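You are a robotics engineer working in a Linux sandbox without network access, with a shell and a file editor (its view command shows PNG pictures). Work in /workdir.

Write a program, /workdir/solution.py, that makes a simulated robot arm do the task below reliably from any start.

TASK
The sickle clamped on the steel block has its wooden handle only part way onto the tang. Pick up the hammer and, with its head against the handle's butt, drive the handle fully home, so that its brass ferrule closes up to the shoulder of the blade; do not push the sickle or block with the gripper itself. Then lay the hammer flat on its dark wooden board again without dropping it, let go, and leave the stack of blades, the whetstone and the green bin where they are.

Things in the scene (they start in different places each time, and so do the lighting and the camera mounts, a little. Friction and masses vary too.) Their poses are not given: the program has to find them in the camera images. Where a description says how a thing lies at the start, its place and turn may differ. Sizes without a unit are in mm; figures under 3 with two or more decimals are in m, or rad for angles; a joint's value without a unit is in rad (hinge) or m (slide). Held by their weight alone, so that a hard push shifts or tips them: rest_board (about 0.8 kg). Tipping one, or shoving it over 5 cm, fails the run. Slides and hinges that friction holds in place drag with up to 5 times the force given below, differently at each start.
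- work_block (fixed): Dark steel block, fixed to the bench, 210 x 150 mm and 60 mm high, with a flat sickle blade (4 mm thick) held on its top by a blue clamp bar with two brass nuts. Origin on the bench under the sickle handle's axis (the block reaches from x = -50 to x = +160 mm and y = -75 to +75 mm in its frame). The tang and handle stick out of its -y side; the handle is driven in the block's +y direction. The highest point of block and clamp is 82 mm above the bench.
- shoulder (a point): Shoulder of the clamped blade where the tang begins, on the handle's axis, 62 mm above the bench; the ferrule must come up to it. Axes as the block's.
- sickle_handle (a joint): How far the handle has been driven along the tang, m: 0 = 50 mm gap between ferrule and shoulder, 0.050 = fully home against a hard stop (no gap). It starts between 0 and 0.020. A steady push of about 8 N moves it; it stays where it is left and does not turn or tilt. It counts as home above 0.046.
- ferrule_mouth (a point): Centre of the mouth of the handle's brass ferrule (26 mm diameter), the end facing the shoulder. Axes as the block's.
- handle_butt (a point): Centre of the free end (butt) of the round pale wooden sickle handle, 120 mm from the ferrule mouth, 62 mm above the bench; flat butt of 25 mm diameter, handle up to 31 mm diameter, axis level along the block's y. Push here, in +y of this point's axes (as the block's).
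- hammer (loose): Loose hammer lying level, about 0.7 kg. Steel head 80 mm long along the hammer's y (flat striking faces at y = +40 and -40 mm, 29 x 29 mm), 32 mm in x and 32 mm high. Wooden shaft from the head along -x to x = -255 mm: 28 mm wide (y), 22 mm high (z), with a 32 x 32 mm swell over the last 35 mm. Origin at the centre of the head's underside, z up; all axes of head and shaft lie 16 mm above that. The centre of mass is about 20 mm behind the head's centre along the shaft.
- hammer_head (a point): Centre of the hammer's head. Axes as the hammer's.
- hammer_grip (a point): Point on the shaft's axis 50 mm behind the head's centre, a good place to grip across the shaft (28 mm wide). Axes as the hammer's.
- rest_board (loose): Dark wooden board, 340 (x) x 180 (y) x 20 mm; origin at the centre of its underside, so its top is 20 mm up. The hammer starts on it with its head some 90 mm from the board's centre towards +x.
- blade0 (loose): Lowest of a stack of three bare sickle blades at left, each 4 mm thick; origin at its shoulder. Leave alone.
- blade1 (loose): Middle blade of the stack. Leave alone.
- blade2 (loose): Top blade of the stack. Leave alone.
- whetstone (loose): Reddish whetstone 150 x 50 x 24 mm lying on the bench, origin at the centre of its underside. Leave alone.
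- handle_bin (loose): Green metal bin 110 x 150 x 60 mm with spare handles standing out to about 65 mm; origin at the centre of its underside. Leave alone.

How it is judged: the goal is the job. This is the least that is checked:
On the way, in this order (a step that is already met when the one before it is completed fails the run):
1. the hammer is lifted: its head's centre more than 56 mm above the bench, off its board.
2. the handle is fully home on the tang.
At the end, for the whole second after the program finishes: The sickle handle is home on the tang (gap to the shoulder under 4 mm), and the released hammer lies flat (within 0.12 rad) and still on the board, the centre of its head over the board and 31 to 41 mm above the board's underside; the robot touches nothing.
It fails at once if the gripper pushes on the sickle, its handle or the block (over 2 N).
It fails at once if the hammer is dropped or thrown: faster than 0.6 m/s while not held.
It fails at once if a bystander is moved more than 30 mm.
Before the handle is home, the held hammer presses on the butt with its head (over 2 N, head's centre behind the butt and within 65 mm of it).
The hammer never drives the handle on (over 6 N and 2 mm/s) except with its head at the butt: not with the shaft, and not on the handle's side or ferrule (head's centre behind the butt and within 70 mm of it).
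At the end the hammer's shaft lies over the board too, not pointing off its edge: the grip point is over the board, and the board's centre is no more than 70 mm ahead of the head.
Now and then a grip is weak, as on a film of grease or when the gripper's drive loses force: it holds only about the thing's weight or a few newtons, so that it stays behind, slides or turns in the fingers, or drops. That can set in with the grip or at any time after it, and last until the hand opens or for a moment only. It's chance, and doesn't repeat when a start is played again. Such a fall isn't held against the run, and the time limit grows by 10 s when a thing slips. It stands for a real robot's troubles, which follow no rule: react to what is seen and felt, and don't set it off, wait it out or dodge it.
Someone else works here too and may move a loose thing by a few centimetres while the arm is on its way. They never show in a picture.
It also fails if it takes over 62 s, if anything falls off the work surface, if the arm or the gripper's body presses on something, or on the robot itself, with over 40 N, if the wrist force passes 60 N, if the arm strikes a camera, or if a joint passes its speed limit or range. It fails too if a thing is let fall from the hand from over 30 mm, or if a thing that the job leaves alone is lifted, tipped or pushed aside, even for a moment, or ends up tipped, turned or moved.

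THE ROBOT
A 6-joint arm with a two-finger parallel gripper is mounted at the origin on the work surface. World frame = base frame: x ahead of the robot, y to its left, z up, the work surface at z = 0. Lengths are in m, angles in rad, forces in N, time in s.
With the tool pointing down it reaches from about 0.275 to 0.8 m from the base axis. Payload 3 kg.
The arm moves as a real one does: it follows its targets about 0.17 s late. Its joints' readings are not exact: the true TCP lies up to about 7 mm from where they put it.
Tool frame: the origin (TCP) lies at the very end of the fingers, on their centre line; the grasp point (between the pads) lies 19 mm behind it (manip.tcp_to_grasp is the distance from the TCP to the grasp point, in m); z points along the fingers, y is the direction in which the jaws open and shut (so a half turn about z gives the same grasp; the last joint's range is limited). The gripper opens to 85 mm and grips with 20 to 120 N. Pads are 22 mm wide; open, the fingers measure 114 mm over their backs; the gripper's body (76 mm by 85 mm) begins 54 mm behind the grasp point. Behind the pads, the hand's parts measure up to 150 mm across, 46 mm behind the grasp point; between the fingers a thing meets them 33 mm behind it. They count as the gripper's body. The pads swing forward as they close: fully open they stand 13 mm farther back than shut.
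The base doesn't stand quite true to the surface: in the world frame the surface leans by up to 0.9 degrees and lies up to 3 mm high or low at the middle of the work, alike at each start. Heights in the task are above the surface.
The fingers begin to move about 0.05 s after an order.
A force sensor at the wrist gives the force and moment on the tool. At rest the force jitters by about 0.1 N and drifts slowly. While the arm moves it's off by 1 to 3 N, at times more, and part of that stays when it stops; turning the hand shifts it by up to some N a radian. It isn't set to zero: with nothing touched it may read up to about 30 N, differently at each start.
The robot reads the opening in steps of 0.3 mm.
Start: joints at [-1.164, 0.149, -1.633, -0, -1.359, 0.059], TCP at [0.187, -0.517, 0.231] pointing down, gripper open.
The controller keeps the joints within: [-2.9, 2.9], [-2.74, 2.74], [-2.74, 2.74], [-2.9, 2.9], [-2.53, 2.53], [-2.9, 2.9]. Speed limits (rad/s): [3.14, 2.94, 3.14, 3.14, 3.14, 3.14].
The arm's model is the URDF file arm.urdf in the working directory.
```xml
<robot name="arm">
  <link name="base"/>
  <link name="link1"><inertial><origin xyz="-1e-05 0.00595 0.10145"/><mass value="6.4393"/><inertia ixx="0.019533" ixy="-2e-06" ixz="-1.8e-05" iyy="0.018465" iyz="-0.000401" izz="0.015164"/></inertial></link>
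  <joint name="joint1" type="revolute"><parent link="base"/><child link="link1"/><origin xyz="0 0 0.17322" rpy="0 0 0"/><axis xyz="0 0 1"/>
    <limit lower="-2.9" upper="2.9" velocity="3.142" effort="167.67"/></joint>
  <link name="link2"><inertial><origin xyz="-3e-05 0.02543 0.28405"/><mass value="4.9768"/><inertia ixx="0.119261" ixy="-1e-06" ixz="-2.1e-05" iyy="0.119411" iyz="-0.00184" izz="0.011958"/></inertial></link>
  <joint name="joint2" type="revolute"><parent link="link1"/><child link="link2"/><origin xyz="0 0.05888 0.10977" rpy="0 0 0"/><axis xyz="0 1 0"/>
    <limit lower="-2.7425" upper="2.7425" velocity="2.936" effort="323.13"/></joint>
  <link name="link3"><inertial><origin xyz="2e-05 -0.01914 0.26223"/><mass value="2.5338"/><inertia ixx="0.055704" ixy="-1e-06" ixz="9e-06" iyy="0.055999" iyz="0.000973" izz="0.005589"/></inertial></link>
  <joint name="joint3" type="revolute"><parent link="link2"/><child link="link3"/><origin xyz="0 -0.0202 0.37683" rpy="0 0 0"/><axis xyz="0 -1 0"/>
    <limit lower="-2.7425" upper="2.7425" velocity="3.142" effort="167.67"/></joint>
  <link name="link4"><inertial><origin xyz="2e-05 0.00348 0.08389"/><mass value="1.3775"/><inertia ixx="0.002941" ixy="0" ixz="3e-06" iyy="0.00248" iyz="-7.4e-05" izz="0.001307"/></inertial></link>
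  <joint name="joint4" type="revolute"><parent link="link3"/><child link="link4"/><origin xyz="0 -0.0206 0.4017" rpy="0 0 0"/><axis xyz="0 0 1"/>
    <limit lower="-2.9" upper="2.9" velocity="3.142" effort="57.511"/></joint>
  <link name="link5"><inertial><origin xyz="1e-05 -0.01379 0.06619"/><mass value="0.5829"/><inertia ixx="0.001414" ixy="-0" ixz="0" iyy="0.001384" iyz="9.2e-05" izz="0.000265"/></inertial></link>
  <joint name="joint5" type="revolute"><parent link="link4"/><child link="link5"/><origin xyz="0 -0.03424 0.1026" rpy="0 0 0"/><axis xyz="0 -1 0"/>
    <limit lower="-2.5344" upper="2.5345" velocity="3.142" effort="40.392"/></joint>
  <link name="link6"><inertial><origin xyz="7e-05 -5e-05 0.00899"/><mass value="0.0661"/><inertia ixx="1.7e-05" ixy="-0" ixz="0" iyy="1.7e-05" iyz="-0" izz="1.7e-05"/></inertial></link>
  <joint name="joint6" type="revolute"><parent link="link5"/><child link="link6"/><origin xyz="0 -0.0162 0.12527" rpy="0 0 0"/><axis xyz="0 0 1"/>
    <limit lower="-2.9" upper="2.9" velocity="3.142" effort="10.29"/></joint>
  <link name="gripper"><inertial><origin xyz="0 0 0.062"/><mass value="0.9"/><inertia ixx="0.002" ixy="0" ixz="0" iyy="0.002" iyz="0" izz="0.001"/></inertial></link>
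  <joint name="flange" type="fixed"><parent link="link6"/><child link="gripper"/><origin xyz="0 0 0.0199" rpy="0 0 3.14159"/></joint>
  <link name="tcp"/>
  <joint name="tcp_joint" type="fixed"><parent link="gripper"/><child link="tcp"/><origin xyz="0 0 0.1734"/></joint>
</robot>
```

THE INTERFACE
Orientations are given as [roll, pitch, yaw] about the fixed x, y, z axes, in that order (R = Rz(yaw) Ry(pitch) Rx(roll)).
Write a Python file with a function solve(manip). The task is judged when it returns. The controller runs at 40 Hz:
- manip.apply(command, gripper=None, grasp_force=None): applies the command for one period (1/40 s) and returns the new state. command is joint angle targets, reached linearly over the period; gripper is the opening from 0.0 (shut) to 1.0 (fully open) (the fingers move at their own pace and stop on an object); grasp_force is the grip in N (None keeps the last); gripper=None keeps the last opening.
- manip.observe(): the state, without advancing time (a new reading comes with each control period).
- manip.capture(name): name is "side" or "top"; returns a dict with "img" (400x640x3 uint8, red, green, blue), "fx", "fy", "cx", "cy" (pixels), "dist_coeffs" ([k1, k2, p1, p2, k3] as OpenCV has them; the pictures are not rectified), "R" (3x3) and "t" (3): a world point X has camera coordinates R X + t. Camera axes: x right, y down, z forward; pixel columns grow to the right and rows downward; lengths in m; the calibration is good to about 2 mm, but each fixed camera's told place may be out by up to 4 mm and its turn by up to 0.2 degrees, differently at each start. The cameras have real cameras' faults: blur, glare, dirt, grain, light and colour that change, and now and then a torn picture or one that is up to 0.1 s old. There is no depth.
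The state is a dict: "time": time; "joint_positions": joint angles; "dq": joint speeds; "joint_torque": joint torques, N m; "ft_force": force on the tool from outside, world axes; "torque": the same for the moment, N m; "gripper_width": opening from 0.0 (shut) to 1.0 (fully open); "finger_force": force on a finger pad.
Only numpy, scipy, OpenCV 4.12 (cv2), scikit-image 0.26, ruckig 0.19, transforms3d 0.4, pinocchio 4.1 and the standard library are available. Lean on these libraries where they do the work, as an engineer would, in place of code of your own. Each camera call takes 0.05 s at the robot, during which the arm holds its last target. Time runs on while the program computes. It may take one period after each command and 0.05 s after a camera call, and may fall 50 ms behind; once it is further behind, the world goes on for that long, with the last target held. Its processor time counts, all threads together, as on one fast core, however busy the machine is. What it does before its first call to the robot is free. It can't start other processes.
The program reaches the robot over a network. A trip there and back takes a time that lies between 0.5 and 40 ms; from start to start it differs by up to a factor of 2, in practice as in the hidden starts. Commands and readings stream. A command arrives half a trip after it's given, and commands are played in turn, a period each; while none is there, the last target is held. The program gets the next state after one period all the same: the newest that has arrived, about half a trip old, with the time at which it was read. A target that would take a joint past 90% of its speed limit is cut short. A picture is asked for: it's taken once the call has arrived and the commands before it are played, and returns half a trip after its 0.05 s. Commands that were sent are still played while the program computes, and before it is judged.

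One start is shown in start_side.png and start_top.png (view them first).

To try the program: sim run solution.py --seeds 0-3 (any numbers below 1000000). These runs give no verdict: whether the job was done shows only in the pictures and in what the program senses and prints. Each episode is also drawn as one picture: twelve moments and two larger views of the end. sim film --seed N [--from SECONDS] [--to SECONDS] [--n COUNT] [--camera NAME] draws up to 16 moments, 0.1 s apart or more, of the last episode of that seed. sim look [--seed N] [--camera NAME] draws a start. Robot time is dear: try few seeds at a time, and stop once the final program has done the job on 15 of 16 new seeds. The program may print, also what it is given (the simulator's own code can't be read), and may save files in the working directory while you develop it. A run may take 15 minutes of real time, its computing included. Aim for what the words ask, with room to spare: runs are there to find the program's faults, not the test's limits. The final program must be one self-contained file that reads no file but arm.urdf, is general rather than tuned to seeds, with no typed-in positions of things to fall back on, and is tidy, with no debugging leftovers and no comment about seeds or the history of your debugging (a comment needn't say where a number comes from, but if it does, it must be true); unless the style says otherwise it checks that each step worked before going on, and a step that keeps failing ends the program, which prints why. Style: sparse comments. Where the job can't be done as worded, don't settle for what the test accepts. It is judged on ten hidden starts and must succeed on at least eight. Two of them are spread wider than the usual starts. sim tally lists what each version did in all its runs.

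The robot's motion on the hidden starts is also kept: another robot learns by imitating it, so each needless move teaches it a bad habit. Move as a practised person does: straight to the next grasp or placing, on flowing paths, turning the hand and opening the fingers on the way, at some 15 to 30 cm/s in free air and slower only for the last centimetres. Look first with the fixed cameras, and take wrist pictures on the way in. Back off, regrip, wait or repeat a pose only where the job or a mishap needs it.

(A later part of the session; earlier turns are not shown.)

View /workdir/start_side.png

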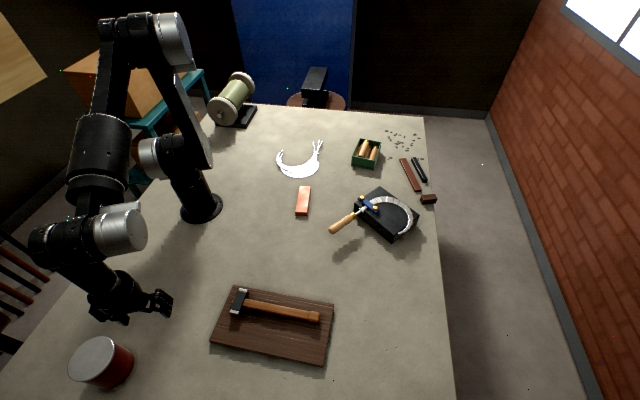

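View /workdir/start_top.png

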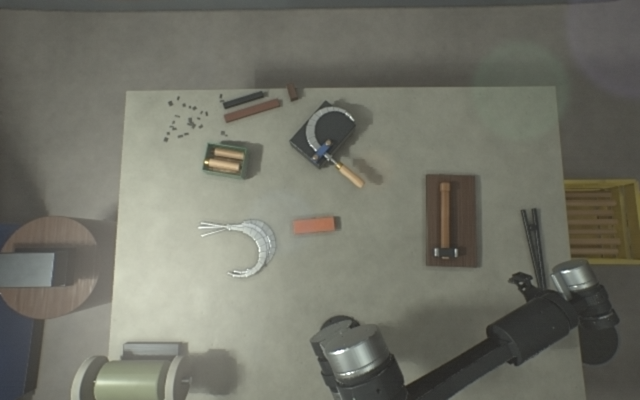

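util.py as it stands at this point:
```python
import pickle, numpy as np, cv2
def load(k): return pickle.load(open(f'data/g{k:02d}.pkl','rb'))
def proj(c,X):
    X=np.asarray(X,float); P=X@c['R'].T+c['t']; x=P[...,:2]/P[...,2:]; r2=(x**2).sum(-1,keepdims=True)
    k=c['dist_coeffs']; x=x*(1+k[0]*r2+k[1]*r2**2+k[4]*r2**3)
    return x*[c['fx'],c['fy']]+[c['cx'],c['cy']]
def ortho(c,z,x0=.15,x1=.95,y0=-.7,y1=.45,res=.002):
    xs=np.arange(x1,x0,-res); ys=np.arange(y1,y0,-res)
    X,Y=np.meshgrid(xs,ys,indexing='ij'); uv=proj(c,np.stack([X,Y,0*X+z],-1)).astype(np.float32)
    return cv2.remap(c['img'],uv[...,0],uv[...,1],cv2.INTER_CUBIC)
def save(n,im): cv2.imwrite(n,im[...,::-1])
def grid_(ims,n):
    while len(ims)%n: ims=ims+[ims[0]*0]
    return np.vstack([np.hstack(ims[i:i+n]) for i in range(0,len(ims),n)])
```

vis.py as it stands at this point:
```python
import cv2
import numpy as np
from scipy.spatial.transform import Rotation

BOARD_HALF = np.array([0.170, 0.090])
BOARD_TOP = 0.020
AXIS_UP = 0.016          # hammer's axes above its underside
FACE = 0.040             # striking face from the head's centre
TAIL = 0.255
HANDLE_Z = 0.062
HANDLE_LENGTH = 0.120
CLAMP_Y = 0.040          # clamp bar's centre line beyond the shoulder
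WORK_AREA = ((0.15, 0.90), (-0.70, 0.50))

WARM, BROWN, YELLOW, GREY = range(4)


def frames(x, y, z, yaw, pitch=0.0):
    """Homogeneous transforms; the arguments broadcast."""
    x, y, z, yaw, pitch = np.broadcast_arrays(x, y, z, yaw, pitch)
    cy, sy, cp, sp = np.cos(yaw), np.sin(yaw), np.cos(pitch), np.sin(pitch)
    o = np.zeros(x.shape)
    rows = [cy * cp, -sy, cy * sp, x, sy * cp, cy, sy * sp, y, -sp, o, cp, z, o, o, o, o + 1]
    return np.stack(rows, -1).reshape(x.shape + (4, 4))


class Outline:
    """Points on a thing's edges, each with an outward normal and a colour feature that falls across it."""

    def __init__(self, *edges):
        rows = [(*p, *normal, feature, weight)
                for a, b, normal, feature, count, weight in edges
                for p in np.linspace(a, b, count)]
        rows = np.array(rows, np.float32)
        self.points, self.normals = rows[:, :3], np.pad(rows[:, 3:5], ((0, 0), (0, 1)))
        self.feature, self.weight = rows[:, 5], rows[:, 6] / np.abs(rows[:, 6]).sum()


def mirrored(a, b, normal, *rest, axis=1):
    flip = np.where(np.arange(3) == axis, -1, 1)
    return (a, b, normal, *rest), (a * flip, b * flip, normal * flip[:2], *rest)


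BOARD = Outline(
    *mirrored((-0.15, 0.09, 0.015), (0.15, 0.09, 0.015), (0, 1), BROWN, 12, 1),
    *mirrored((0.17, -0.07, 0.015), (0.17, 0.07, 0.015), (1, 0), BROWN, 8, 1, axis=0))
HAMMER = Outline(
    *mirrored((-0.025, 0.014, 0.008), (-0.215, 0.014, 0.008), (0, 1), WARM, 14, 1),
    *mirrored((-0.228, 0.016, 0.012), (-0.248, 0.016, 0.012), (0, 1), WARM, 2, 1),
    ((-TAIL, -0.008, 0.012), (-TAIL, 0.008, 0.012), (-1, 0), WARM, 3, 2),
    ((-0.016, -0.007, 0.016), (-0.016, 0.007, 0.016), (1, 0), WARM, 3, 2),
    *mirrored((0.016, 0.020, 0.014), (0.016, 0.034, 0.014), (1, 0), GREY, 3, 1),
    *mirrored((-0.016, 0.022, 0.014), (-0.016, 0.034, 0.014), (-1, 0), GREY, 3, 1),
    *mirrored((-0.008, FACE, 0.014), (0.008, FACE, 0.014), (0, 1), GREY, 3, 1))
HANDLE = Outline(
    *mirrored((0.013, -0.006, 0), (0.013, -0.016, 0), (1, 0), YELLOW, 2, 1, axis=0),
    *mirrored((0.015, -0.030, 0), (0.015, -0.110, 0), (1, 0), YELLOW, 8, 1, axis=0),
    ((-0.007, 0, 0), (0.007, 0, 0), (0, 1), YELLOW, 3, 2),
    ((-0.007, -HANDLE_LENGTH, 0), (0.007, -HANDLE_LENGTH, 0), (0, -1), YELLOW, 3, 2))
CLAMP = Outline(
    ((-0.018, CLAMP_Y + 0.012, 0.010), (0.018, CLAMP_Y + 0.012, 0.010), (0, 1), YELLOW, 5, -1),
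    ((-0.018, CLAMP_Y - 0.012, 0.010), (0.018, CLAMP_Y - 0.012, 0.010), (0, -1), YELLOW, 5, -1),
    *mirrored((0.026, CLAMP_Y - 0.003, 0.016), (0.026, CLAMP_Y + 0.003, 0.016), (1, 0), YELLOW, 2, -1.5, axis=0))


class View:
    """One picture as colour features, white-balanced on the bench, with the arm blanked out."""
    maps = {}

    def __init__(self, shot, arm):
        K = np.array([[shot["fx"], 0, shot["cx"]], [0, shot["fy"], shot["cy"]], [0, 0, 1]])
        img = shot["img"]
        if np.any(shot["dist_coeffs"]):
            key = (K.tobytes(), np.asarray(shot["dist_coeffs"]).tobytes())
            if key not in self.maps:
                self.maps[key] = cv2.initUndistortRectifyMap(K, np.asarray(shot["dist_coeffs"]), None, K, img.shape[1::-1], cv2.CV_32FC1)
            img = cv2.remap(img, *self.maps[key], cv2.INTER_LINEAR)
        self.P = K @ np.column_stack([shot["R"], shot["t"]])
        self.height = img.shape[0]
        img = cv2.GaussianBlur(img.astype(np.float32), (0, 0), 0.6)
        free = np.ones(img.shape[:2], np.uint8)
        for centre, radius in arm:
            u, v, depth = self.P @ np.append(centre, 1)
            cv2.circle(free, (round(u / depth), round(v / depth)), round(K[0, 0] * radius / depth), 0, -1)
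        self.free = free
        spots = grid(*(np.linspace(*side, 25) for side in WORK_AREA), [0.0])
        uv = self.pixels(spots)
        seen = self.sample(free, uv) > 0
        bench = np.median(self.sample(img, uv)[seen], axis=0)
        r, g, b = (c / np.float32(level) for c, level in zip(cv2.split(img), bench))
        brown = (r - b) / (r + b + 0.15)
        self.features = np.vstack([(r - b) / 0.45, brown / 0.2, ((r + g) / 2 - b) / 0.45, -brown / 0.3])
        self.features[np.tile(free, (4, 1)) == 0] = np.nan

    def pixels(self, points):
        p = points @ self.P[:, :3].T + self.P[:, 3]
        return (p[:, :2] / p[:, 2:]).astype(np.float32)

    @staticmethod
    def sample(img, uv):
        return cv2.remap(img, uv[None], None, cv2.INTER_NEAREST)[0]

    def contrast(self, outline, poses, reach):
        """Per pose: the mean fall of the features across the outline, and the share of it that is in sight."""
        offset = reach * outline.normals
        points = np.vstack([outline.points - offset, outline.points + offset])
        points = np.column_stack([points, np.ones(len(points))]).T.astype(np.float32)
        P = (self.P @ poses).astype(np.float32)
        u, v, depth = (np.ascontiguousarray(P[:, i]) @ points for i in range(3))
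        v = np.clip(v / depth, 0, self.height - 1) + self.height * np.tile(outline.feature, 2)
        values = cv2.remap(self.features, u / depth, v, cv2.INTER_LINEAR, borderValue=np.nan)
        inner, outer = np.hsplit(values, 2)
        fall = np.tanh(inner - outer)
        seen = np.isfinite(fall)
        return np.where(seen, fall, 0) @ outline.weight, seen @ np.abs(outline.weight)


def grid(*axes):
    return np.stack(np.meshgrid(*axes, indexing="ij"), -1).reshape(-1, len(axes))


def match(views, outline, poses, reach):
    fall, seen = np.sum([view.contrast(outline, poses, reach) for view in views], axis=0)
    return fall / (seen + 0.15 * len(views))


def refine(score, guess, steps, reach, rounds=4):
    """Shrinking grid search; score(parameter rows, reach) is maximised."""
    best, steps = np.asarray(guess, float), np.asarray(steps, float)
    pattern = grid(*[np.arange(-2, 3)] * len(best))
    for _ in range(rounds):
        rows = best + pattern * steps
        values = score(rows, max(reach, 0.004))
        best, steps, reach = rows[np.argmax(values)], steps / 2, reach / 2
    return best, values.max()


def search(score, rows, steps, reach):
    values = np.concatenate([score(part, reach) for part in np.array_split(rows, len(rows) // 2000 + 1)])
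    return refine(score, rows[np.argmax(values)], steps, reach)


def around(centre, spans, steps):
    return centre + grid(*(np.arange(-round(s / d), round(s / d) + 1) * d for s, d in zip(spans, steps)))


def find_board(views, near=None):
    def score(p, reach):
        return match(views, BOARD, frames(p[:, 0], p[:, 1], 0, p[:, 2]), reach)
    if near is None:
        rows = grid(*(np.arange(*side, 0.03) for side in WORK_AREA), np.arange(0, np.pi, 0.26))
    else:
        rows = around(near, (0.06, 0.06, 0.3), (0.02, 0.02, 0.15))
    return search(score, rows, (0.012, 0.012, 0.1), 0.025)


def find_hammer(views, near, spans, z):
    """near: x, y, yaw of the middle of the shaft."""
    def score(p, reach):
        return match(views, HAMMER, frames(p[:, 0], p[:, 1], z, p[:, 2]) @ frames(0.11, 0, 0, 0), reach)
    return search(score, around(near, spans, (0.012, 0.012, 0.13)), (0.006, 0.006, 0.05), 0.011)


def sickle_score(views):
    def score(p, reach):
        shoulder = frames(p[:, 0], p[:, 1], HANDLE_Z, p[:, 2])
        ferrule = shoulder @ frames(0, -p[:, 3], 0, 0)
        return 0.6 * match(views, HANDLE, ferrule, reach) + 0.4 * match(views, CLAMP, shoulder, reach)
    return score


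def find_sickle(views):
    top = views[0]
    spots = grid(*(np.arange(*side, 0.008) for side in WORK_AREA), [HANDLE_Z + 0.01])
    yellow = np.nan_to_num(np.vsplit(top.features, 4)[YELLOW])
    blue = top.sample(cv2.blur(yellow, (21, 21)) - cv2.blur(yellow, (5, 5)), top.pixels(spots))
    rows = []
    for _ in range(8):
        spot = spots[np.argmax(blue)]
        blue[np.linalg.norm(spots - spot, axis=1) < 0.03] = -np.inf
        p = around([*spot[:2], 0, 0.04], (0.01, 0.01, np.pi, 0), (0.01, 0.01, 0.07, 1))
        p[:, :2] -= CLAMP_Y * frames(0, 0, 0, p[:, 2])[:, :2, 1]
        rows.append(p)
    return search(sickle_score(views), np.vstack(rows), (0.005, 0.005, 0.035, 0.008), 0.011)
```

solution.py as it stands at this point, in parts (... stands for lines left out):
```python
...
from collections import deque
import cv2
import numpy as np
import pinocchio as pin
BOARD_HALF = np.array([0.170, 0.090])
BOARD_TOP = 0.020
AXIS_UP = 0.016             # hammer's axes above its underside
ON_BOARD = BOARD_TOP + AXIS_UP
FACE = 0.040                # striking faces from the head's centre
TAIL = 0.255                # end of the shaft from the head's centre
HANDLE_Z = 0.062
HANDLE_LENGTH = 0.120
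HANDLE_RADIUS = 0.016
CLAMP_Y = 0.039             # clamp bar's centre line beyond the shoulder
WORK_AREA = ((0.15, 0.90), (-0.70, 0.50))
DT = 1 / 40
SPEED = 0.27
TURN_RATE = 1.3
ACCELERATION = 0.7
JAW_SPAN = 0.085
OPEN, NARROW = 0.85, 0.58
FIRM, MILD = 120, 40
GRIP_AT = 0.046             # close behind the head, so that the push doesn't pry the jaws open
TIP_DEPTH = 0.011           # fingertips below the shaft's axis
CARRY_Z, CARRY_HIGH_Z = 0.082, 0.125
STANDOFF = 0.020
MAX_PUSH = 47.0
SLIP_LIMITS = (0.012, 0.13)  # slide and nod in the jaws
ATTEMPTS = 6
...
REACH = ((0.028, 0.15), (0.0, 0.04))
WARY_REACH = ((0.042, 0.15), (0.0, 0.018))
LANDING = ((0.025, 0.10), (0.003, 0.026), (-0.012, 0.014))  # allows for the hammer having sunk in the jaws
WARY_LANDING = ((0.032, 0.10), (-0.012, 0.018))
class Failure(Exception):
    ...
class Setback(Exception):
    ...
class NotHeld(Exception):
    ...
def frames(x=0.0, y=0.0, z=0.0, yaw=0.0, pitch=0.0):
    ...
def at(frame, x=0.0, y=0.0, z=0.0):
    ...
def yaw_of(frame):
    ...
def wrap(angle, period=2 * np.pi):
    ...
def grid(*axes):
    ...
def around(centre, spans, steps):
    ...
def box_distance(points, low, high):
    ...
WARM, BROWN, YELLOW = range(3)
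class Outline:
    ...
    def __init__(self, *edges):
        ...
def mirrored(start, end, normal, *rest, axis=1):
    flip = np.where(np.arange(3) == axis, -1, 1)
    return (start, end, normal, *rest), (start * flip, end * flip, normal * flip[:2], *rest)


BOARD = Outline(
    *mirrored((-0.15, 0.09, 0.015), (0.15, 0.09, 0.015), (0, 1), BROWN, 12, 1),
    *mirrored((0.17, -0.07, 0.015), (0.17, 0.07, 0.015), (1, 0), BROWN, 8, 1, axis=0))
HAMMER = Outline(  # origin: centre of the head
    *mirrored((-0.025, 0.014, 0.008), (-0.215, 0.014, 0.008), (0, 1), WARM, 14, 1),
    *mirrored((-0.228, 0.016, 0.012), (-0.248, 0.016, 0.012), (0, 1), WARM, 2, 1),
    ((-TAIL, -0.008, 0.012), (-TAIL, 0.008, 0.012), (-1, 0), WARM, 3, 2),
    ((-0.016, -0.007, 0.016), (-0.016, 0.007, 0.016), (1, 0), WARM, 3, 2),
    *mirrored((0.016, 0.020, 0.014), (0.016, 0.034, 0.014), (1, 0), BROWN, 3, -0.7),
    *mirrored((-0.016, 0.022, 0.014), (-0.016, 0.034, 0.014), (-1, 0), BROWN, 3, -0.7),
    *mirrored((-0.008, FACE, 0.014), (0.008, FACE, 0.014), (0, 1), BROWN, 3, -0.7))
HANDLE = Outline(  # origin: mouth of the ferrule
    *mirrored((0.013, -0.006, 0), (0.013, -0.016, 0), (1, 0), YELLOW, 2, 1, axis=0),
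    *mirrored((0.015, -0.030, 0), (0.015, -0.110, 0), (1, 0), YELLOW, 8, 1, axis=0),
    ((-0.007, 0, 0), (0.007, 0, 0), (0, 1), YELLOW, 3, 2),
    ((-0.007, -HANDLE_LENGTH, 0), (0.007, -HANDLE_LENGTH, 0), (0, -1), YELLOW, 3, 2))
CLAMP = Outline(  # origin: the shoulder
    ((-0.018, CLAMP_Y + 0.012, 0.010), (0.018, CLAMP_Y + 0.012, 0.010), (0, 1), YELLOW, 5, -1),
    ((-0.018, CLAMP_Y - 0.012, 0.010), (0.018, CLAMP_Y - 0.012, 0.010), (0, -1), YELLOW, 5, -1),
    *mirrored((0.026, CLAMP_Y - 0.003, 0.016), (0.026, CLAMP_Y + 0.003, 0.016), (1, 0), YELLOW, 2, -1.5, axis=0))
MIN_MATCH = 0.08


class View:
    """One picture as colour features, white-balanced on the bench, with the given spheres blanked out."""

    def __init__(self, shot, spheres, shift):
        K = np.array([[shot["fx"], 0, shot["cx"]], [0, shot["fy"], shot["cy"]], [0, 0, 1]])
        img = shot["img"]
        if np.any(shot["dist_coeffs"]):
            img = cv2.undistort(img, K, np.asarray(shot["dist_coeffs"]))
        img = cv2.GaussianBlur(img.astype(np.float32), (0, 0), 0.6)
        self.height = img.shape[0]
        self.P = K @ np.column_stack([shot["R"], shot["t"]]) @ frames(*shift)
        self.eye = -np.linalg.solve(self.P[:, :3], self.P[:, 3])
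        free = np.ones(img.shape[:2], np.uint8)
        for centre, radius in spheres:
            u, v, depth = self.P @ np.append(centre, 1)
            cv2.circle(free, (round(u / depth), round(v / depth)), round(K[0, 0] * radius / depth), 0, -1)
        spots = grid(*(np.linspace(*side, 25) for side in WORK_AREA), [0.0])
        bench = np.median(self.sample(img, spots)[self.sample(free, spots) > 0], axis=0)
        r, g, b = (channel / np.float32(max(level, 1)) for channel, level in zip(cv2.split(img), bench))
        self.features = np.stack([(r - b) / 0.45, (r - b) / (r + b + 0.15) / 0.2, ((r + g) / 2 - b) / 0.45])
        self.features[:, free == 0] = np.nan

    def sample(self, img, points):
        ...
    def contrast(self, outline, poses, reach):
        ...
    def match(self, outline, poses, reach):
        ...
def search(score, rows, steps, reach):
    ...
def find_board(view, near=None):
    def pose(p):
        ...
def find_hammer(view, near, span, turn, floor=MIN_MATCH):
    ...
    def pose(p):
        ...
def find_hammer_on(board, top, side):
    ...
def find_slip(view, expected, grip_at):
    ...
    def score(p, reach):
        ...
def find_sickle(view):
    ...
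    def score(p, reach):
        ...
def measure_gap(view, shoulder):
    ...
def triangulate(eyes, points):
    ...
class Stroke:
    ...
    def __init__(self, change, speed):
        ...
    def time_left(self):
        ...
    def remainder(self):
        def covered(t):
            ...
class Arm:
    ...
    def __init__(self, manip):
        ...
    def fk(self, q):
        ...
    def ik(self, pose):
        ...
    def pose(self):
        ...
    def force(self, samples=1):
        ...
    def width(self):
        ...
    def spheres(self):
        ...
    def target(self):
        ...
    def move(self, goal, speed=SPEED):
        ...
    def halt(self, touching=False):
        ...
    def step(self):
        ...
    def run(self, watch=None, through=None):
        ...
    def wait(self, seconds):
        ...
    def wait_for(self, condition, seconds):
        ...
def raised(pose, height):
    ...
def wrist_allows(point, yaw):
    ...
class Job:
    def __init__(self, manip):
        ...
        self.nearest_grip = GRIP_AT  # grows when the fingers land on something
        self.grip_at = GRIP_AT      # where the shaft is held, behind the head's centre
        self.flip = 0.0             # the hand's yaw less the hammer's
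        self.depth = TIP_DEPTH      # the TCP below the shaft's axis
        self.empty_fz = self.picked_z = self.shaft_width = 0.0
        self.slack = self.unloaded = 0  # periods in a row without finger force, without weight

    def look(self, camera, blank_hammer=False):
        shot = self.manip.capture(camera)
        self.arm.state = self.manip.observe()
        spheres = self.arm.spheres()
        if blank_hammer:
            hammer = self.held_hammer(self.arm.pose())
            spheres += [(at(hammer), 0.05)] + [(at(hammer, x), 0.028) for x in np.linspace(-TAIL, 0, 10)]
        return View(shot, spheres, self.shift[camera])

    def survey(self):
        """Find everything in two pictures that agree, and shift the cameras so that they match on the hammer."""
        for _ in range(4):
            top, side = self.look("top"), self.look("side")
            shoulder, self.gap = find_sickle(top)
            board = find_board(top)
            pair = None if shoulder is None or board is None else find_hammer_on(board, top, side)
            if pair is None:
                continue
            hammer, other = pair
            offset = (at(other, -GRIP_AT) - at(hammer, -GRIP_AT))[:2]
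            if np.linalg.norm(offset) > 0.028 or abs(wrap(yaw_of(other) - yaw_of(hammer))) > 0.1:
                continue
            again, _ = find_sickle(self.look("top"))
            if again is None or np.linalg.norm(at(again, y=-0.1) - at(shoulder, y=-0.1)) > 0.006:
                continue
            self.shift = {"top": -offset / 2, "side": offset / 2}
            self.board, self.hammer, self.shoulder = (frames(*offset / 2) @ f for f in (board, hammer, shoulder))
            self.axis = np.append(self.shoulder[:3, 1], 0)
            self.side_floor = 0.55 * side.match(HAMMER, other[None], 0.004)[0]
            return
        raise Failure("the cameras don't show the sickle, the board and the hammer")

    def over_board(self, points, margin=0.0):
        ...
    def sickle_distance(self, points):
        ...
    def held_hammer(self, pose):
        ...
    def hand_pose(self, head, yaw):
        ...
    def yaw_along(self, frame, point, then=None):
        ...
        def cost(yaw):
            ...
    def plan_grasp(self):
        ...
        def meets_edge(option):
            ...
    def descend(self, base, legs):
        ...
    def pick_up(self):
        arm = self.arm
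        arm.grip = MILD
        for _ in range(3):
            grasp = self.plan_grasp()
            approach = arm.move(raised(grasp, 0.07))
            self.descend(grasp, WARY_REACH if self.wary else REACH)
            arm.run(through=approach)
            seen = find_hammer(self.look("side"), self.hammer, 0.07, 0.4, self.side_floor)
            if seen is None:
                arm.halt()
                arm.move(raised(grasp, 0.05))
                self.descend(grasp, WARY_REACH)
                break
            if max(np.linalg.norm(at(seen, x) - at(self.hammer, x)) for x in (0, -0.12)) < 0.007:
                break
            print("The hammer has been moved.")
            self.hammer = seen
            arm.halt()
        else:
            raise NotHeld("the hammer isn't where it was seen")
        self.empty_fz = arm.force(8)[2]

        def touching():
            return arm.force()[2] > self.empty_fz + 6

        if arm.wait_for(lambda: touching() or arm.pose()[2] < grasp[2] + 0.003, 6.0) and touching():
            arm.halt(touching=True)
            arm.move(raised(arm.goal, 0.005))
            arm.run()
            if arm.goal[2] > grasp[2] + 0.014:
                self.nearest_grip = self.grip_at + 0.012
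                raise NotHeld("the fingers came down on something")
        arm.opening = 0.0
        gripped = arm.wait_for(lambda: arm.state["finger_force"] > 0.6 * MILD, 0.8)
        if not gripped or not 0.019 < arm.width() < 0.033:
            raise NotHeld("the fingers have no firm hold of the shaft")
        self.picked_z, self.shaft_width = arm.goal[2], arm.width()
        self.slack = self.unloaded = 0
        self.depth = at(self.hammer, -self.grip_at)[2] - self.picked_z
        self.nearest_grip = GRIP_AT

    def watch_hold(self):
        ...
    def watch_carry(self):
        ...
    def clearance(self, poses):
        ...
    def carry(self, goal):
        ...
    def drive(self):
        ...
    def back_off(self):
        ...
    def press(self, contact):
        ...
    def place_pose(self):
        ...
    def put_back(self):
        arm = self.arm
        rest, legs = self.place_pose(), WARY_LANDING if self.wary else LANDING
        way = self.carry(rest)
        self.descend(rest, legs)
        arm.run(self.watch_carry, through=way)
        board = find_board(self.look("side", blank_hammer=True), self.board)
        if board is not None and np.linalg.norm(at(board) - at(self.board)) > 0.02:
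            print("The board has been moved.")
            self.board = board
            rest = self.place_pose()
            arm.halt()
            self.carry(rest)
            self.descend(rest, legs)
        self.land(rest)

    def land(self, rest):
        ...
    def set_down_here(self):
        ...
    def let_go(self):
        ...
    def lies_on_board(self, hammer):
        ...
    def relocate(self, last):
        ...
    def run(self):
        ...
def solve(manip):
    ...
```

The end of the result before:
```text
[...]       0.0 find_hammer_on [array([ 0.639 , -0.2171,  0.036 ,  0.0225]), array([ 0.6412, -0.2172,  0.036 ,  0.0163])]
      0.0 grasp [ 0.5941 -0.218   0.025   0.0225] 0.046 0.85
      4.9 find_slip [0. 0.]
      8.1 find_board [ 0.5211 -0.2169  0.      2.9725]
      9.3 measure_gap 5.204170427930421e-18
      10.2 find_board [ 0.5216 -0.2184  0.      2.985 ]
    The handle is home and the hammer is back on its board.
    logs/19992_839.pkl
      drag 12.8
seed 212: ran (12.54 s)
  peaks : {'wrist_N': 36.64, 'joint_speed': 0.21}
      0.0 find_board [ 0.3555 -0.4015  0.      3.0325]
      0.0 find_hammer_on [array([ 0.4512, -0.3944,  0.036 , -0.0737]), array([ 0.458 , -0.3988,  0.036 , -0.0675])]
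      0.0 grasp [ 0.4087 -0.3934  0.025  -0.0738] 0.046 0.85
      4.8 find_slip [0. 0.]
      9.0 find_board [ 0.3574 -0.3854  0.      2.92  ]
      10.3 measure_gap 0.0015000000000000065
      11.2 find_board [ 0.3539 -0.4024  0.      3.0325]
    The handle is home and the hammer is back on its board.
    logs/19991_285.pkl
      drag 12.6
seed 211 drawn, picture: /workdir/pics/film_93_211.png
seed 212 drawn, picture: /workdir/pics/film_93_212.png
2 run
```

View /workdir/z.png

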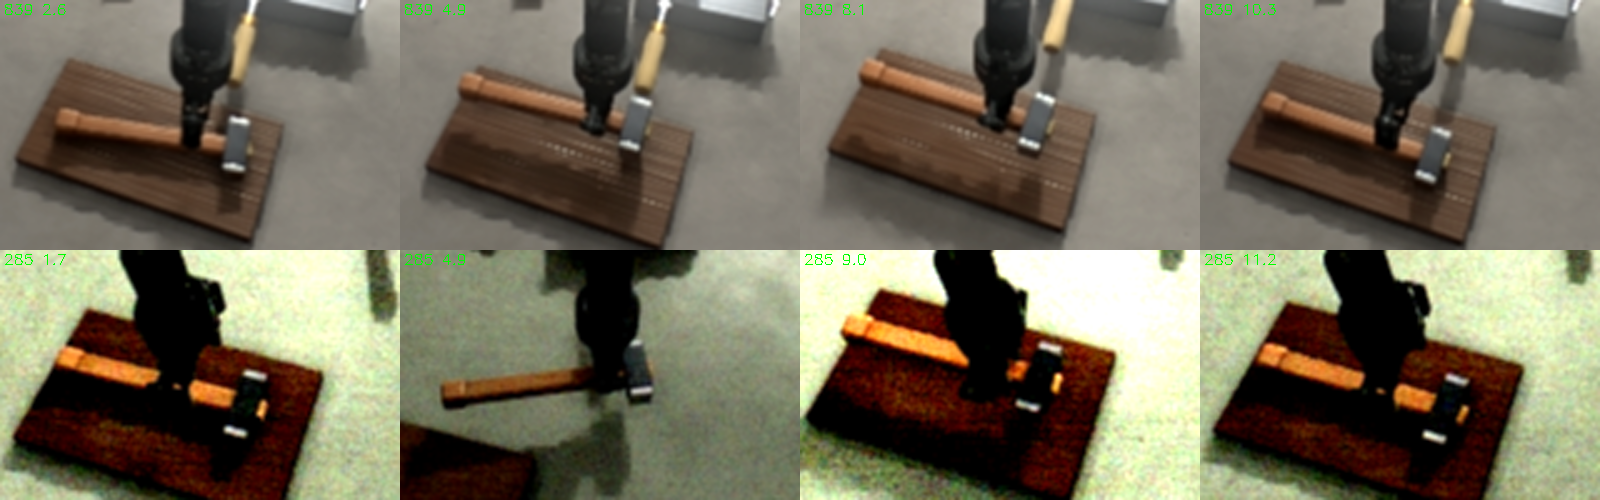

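```bash
cd /workdir; python - <<'E'
s=open('solution.py').read()
i=s.index("    def look(self, camera, blank"); j=s.index("    def survey(")
s=s[:i]+'''    def look(self, camera):
        shot = self.manip.capture(camera)
        self.arm.state = self.manip.observe()
        return View(shot, self.arm.spheres(), self.shift[camera])

'''+s[j:]
s=s.replace('self.look("side", blank_hammer=True)','self.look("side")').replace("at(self.board)) > 0.02:","at(self.board)) > 0.025:")
s=s.replace("def __init__(self, shot, spheres, shift):","def __init__(self, shot, arm_spheres, shift):").replace("radius in spheres:","radius in arm_spheres:").replace("with the given spheres blanked out.","with the arm blanked out.")
open('solution.py','w').write(s)
E
awk 'length>120' solution.py; grep -n "0.025:" solution.py; sim run solution.py --seeds 300-315 | grep -v -e printed | sed 's/(forces.*limit)//' | tee o1 | grep -v drawn
python - <<'E'
import cv2,numpy as np,re
from util import grid_
ims=[]
for f in re.findall(r'/workdir/pics/\S+png',open('o1').read()):
    im=cv2.imread(f); t=cv2.resize(im[790:960,190:390],None,fx=2,fy=2,interpolation=cv2.INTER_CUBIC); s=cv2.resize(im[925:1095,730:1010],(400,243),interpolation=cv2.INTER_CUBIC)
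    c=np.vstack([t[50:300],s]); cv2.putText(c,f[-7:-4],(3,16),0,.6,(0,255,0),2); ims.append(c)
cv2.imwrite('z.png',grid_(ims,4))
E
sim tally | tail -1
```

View /workdir/z.png

```text
641:            if touched is None and advance > 0.025:
662:        if board is not None and np.linalg.norm(at(board) - at(self.board)) > 0.025:
seed 300: ran (12.43 s, 0.06 s of it while the program computed)
  peaks : {'wrist_N': 35.49, 'joint_speed': 0.27}
    The handle is home and the hammer is back on its board.
seed 301: ran (11.3 s, 0.05 s of it while the program computed)
  peaks : {'wrist_N': 34.44, 'joint_speed': 0.17}
    The handle is home and the hammer is back on its board.
seed 302: ran (13.0 s, 0.05 s of it while the program computed)
  peaks : {'wrist_N': 38.45, 'joint_speed': 0.17}
    The handle is home and the hammer is back on its board.
seed 303: ran (11.86 s, 0.06 s of it while the program computed)
  peaks : {'wrist_N': 37.44, 'joint_speed': 0.18}
    The handle is home and the hammer is back on its board.
seed 304: ran (12.97 s, 0.07 s of it while the program computed)
  peaks : {'wrist_N': 37.75, 'joint_speed': 0.23}
    The handle is home and the hammer is back on its board.
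seed 305: ran (12.97 s, 0.05 s of it while the program computed)
  peaks : {'wrist_N': 34.05, 'joint_speed': 0.16}
    The handle is home and the hammer is back on its board.
seed 306: ran (11.85 s, 0.05 s of it while the program computed)
  peaks : {'wrist_N': 36.06, 'joint_speed': 0.15}
    The handle is home and the hammer is back on its board.
seed 307: ran (19.57 s, 0.05 s of it while the program computed)
  peaks : {'wrist_N': 35.44, 'joint_speed': 0.18}
    Picking up again: the hammer has slipped out of the fingers.
    Picking up again: the hammer has slipped out of the fingers.
    The handle is home and the hammer is back on its board.
seed 308: ran (13.12 s)
  peaks : {'wrist_N': 37.02, 'joint_speed': 0.21}
    The handle is home and the hammer is back on its board.
seed 309: ran (13.62 s, 0.05 s of it while the program computed)
  peaks : {'wrist_N': 35.54, 'joint_speed': 0.29}
    The handle is home and the hammer is back on its board.
seed 310: ran (13.6 s, 0.05 s of it while the program computed)
  peaks : {'wrist_N': 34.49, 'joint_speed': 0.15}
    The handle is home and the hammer is back on its board.
seed 311: ran (11.77 s)
  peaks : {'wrist_N': 35.12, 'joint_speed': 0.21}
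    The handle is home and the hammer is back on its board.
seed 312: ran (13.07 s, 0.07 s of it while the program computed)
  peaks : {'wrist_N': 34.54, 'joint_speed': 0.16}
    The handle is home and the hammer is back on its board.
seed 313: ran (13.42 s, 0.06 s of it while the program computed)
  peaks : {'wrist_N': 34.19, 'joint_speed': 0.16}
    The handle is home and the hammer is back on its board.
seed 314: ran (13.42 s, 0.07 s of it while the program computed)
  peaks : {'wrist_N': 35.65, 'joint_speed': 0.31}
    The handle is home and the hammer is back on its board.
seed 315: ran (11.15 s)
  peaks : {'wrist_N': 35.31, 'joint_speed': 0.16}
    The handle is home and the hammer is back on its board.
16 run
version 31, solution.py as it stands: 16 runs, on seeds 300-315; peak wrist force 38 N, highest fall 0 mm, largest shift of a thing to be left alone 0 mm
```

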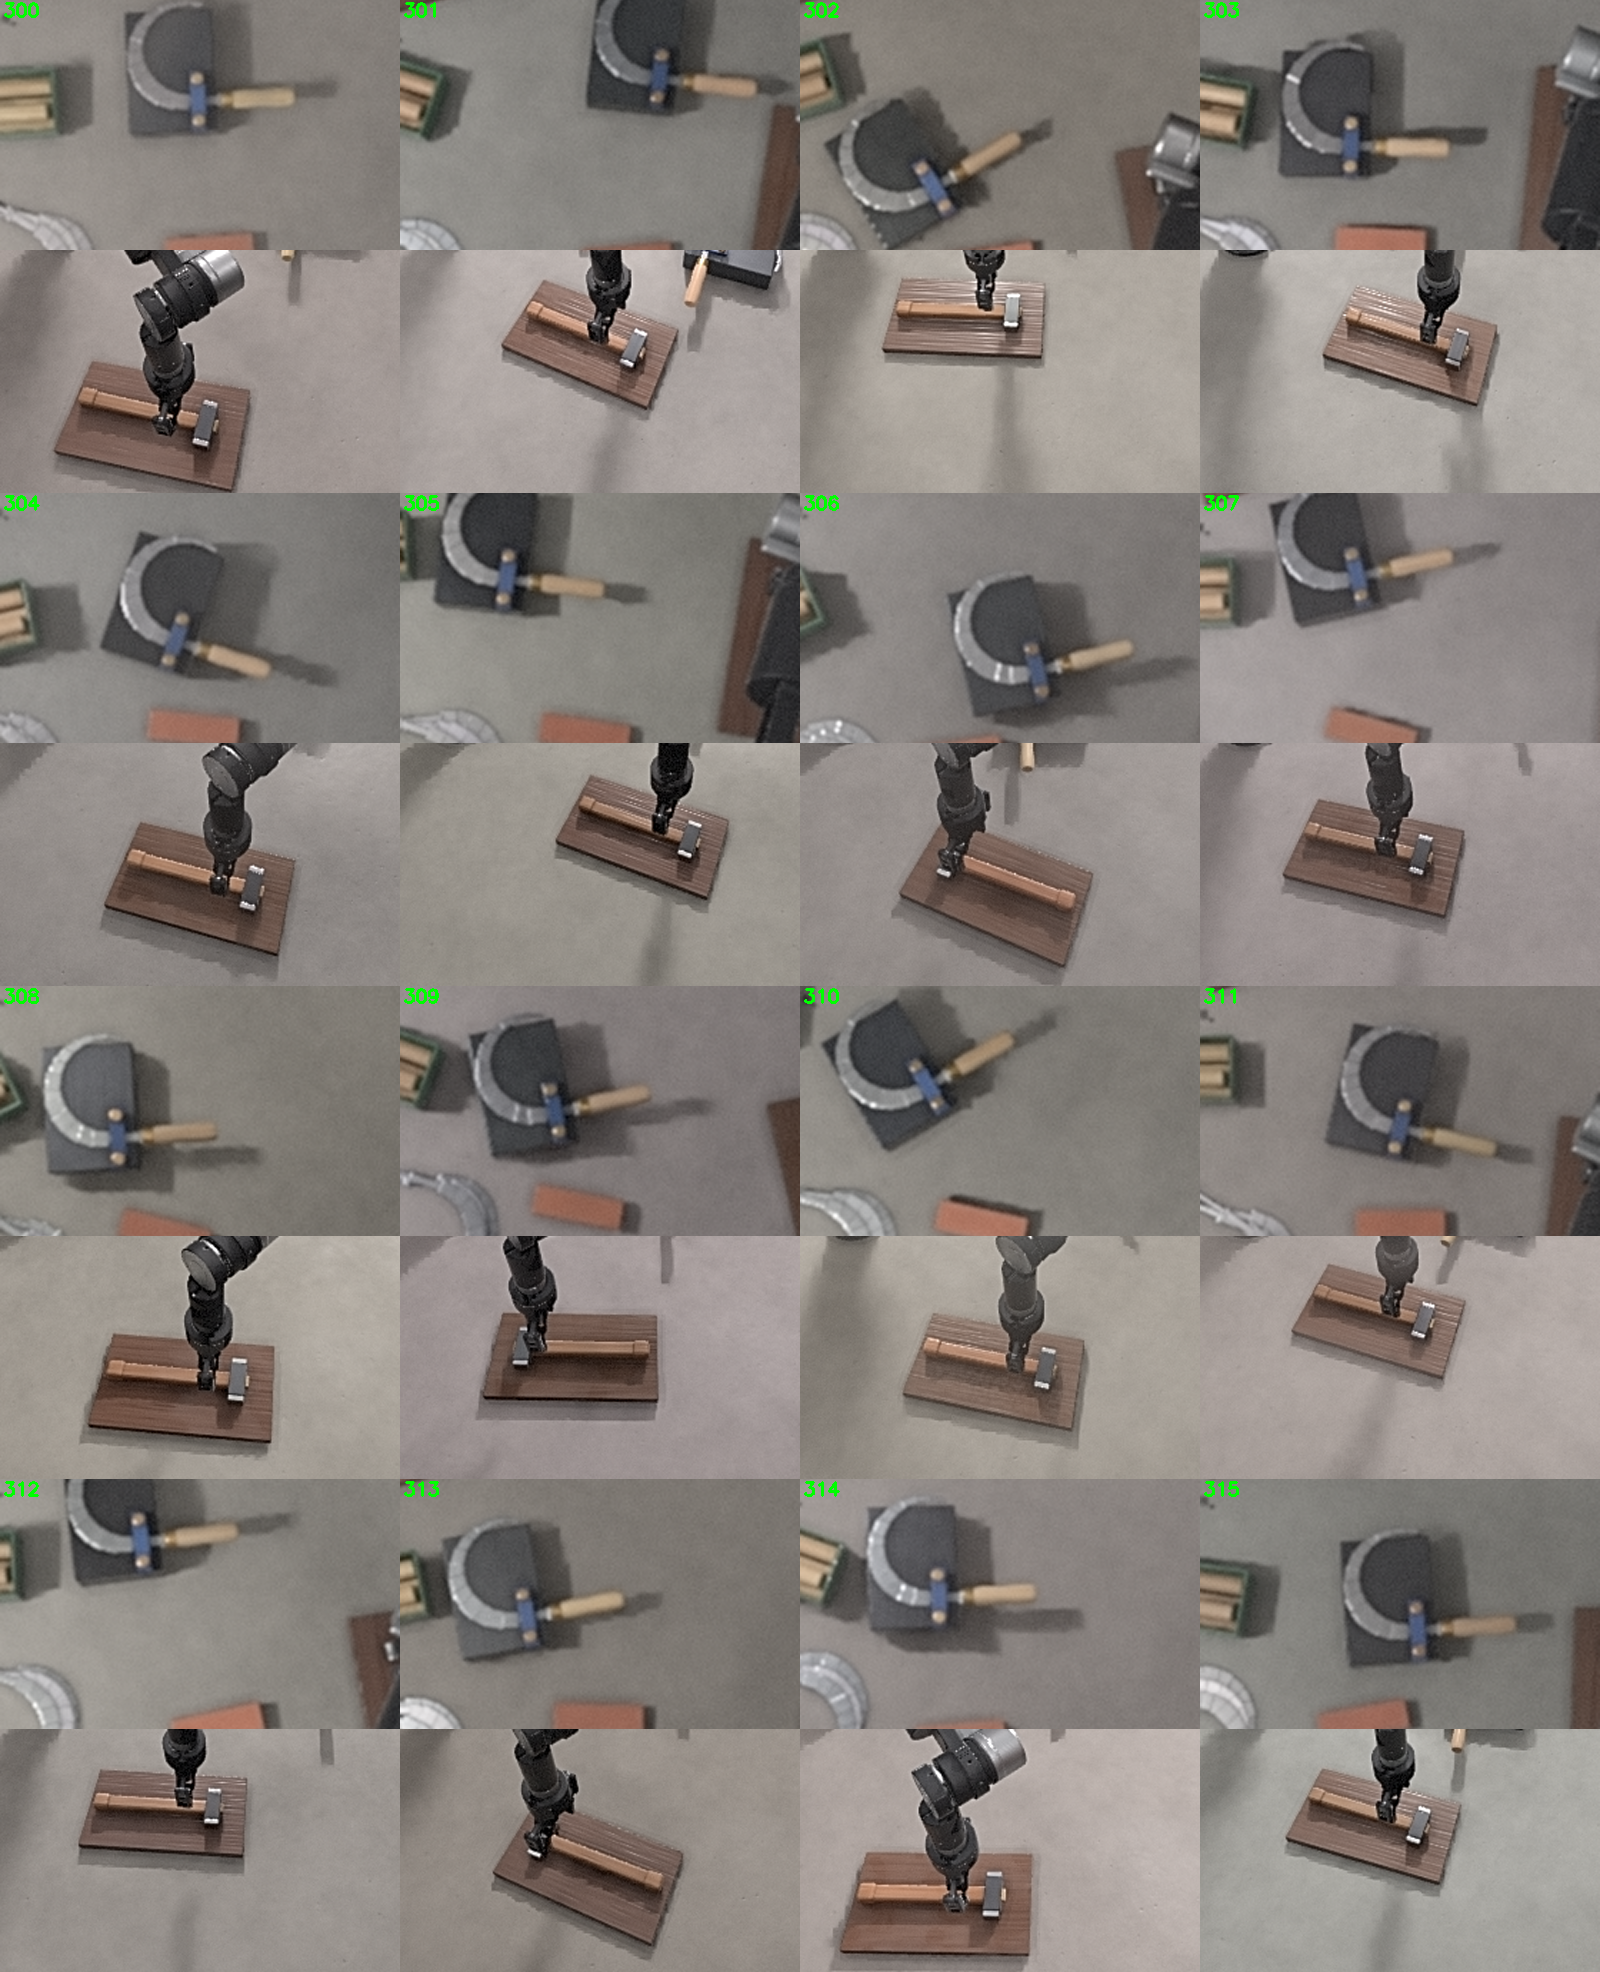

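```bash
cd /workdir; sim tally | sed 's/peak wrist force//; s/largest shift of a thing to be left alone/shift/'; mkdir -p /tmp/dev; for f in *; do case $f in solution.py|arm.urdf|start_*.png|pics) ;; *) mv $f /tmp/dev/;; esac; done; ls; grep -n -i -e seed -e 'open(' -e debug solution.py
```

```text
versions 1-19: 58 runs
version 20, dev_18.py: 1 runs, on seeds 18;  37 N, highest fall 0 mm, shift 0 mm
version 21, dev_16.py: 1 runs, on seeds 16;  48 N, highest fall 0 mm, shift 0 mm
version 22, dev_19.py: 1 runs, on seeds 19;  45 N, highest fall 1 mm, shift 0 mm
version 23, dev_16.py: 1 runs, on seeds 16;  34 N, highest fall 0 mm, shift 0 mm
version 24, dev_22.py: 1 runs, on seeds 22;  37 N, highest fall 0 mm, shift 0 mm
version 25, dev_21.py: 1 runs, on seeds 21;  35 N, highest fall 0 mm, shift 0 mm
version 26, dev_20.py: 1 runs, on seeds 20;  37 N, highest fall 0 mm, shift 0 mm
version 27, solution.py: 8 runs, on seeds 100-107;  40 N, highest fall 0 mm, shift 0 mm
version 28, dev.py: 1 runs, on seeds 102;  24 N, highest fall 0 mm, shift 0 mm
version 29, solution.py: 17 runs, on seeds 102,200-215;  39 N, highest fall 0 mm, shift 0 mm
version 30, dev.py: 2 runs, on seeds 211-212;  37 N, highest fall 0 mm, shift 0 mm
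version 31, solution.py as it stands: 16 runs, on seeds 300-315;  38 N, highest fall 0 mm, shift 0 mm
arm.urdf
pics
solution.py
start_side.png
start_top.png
```

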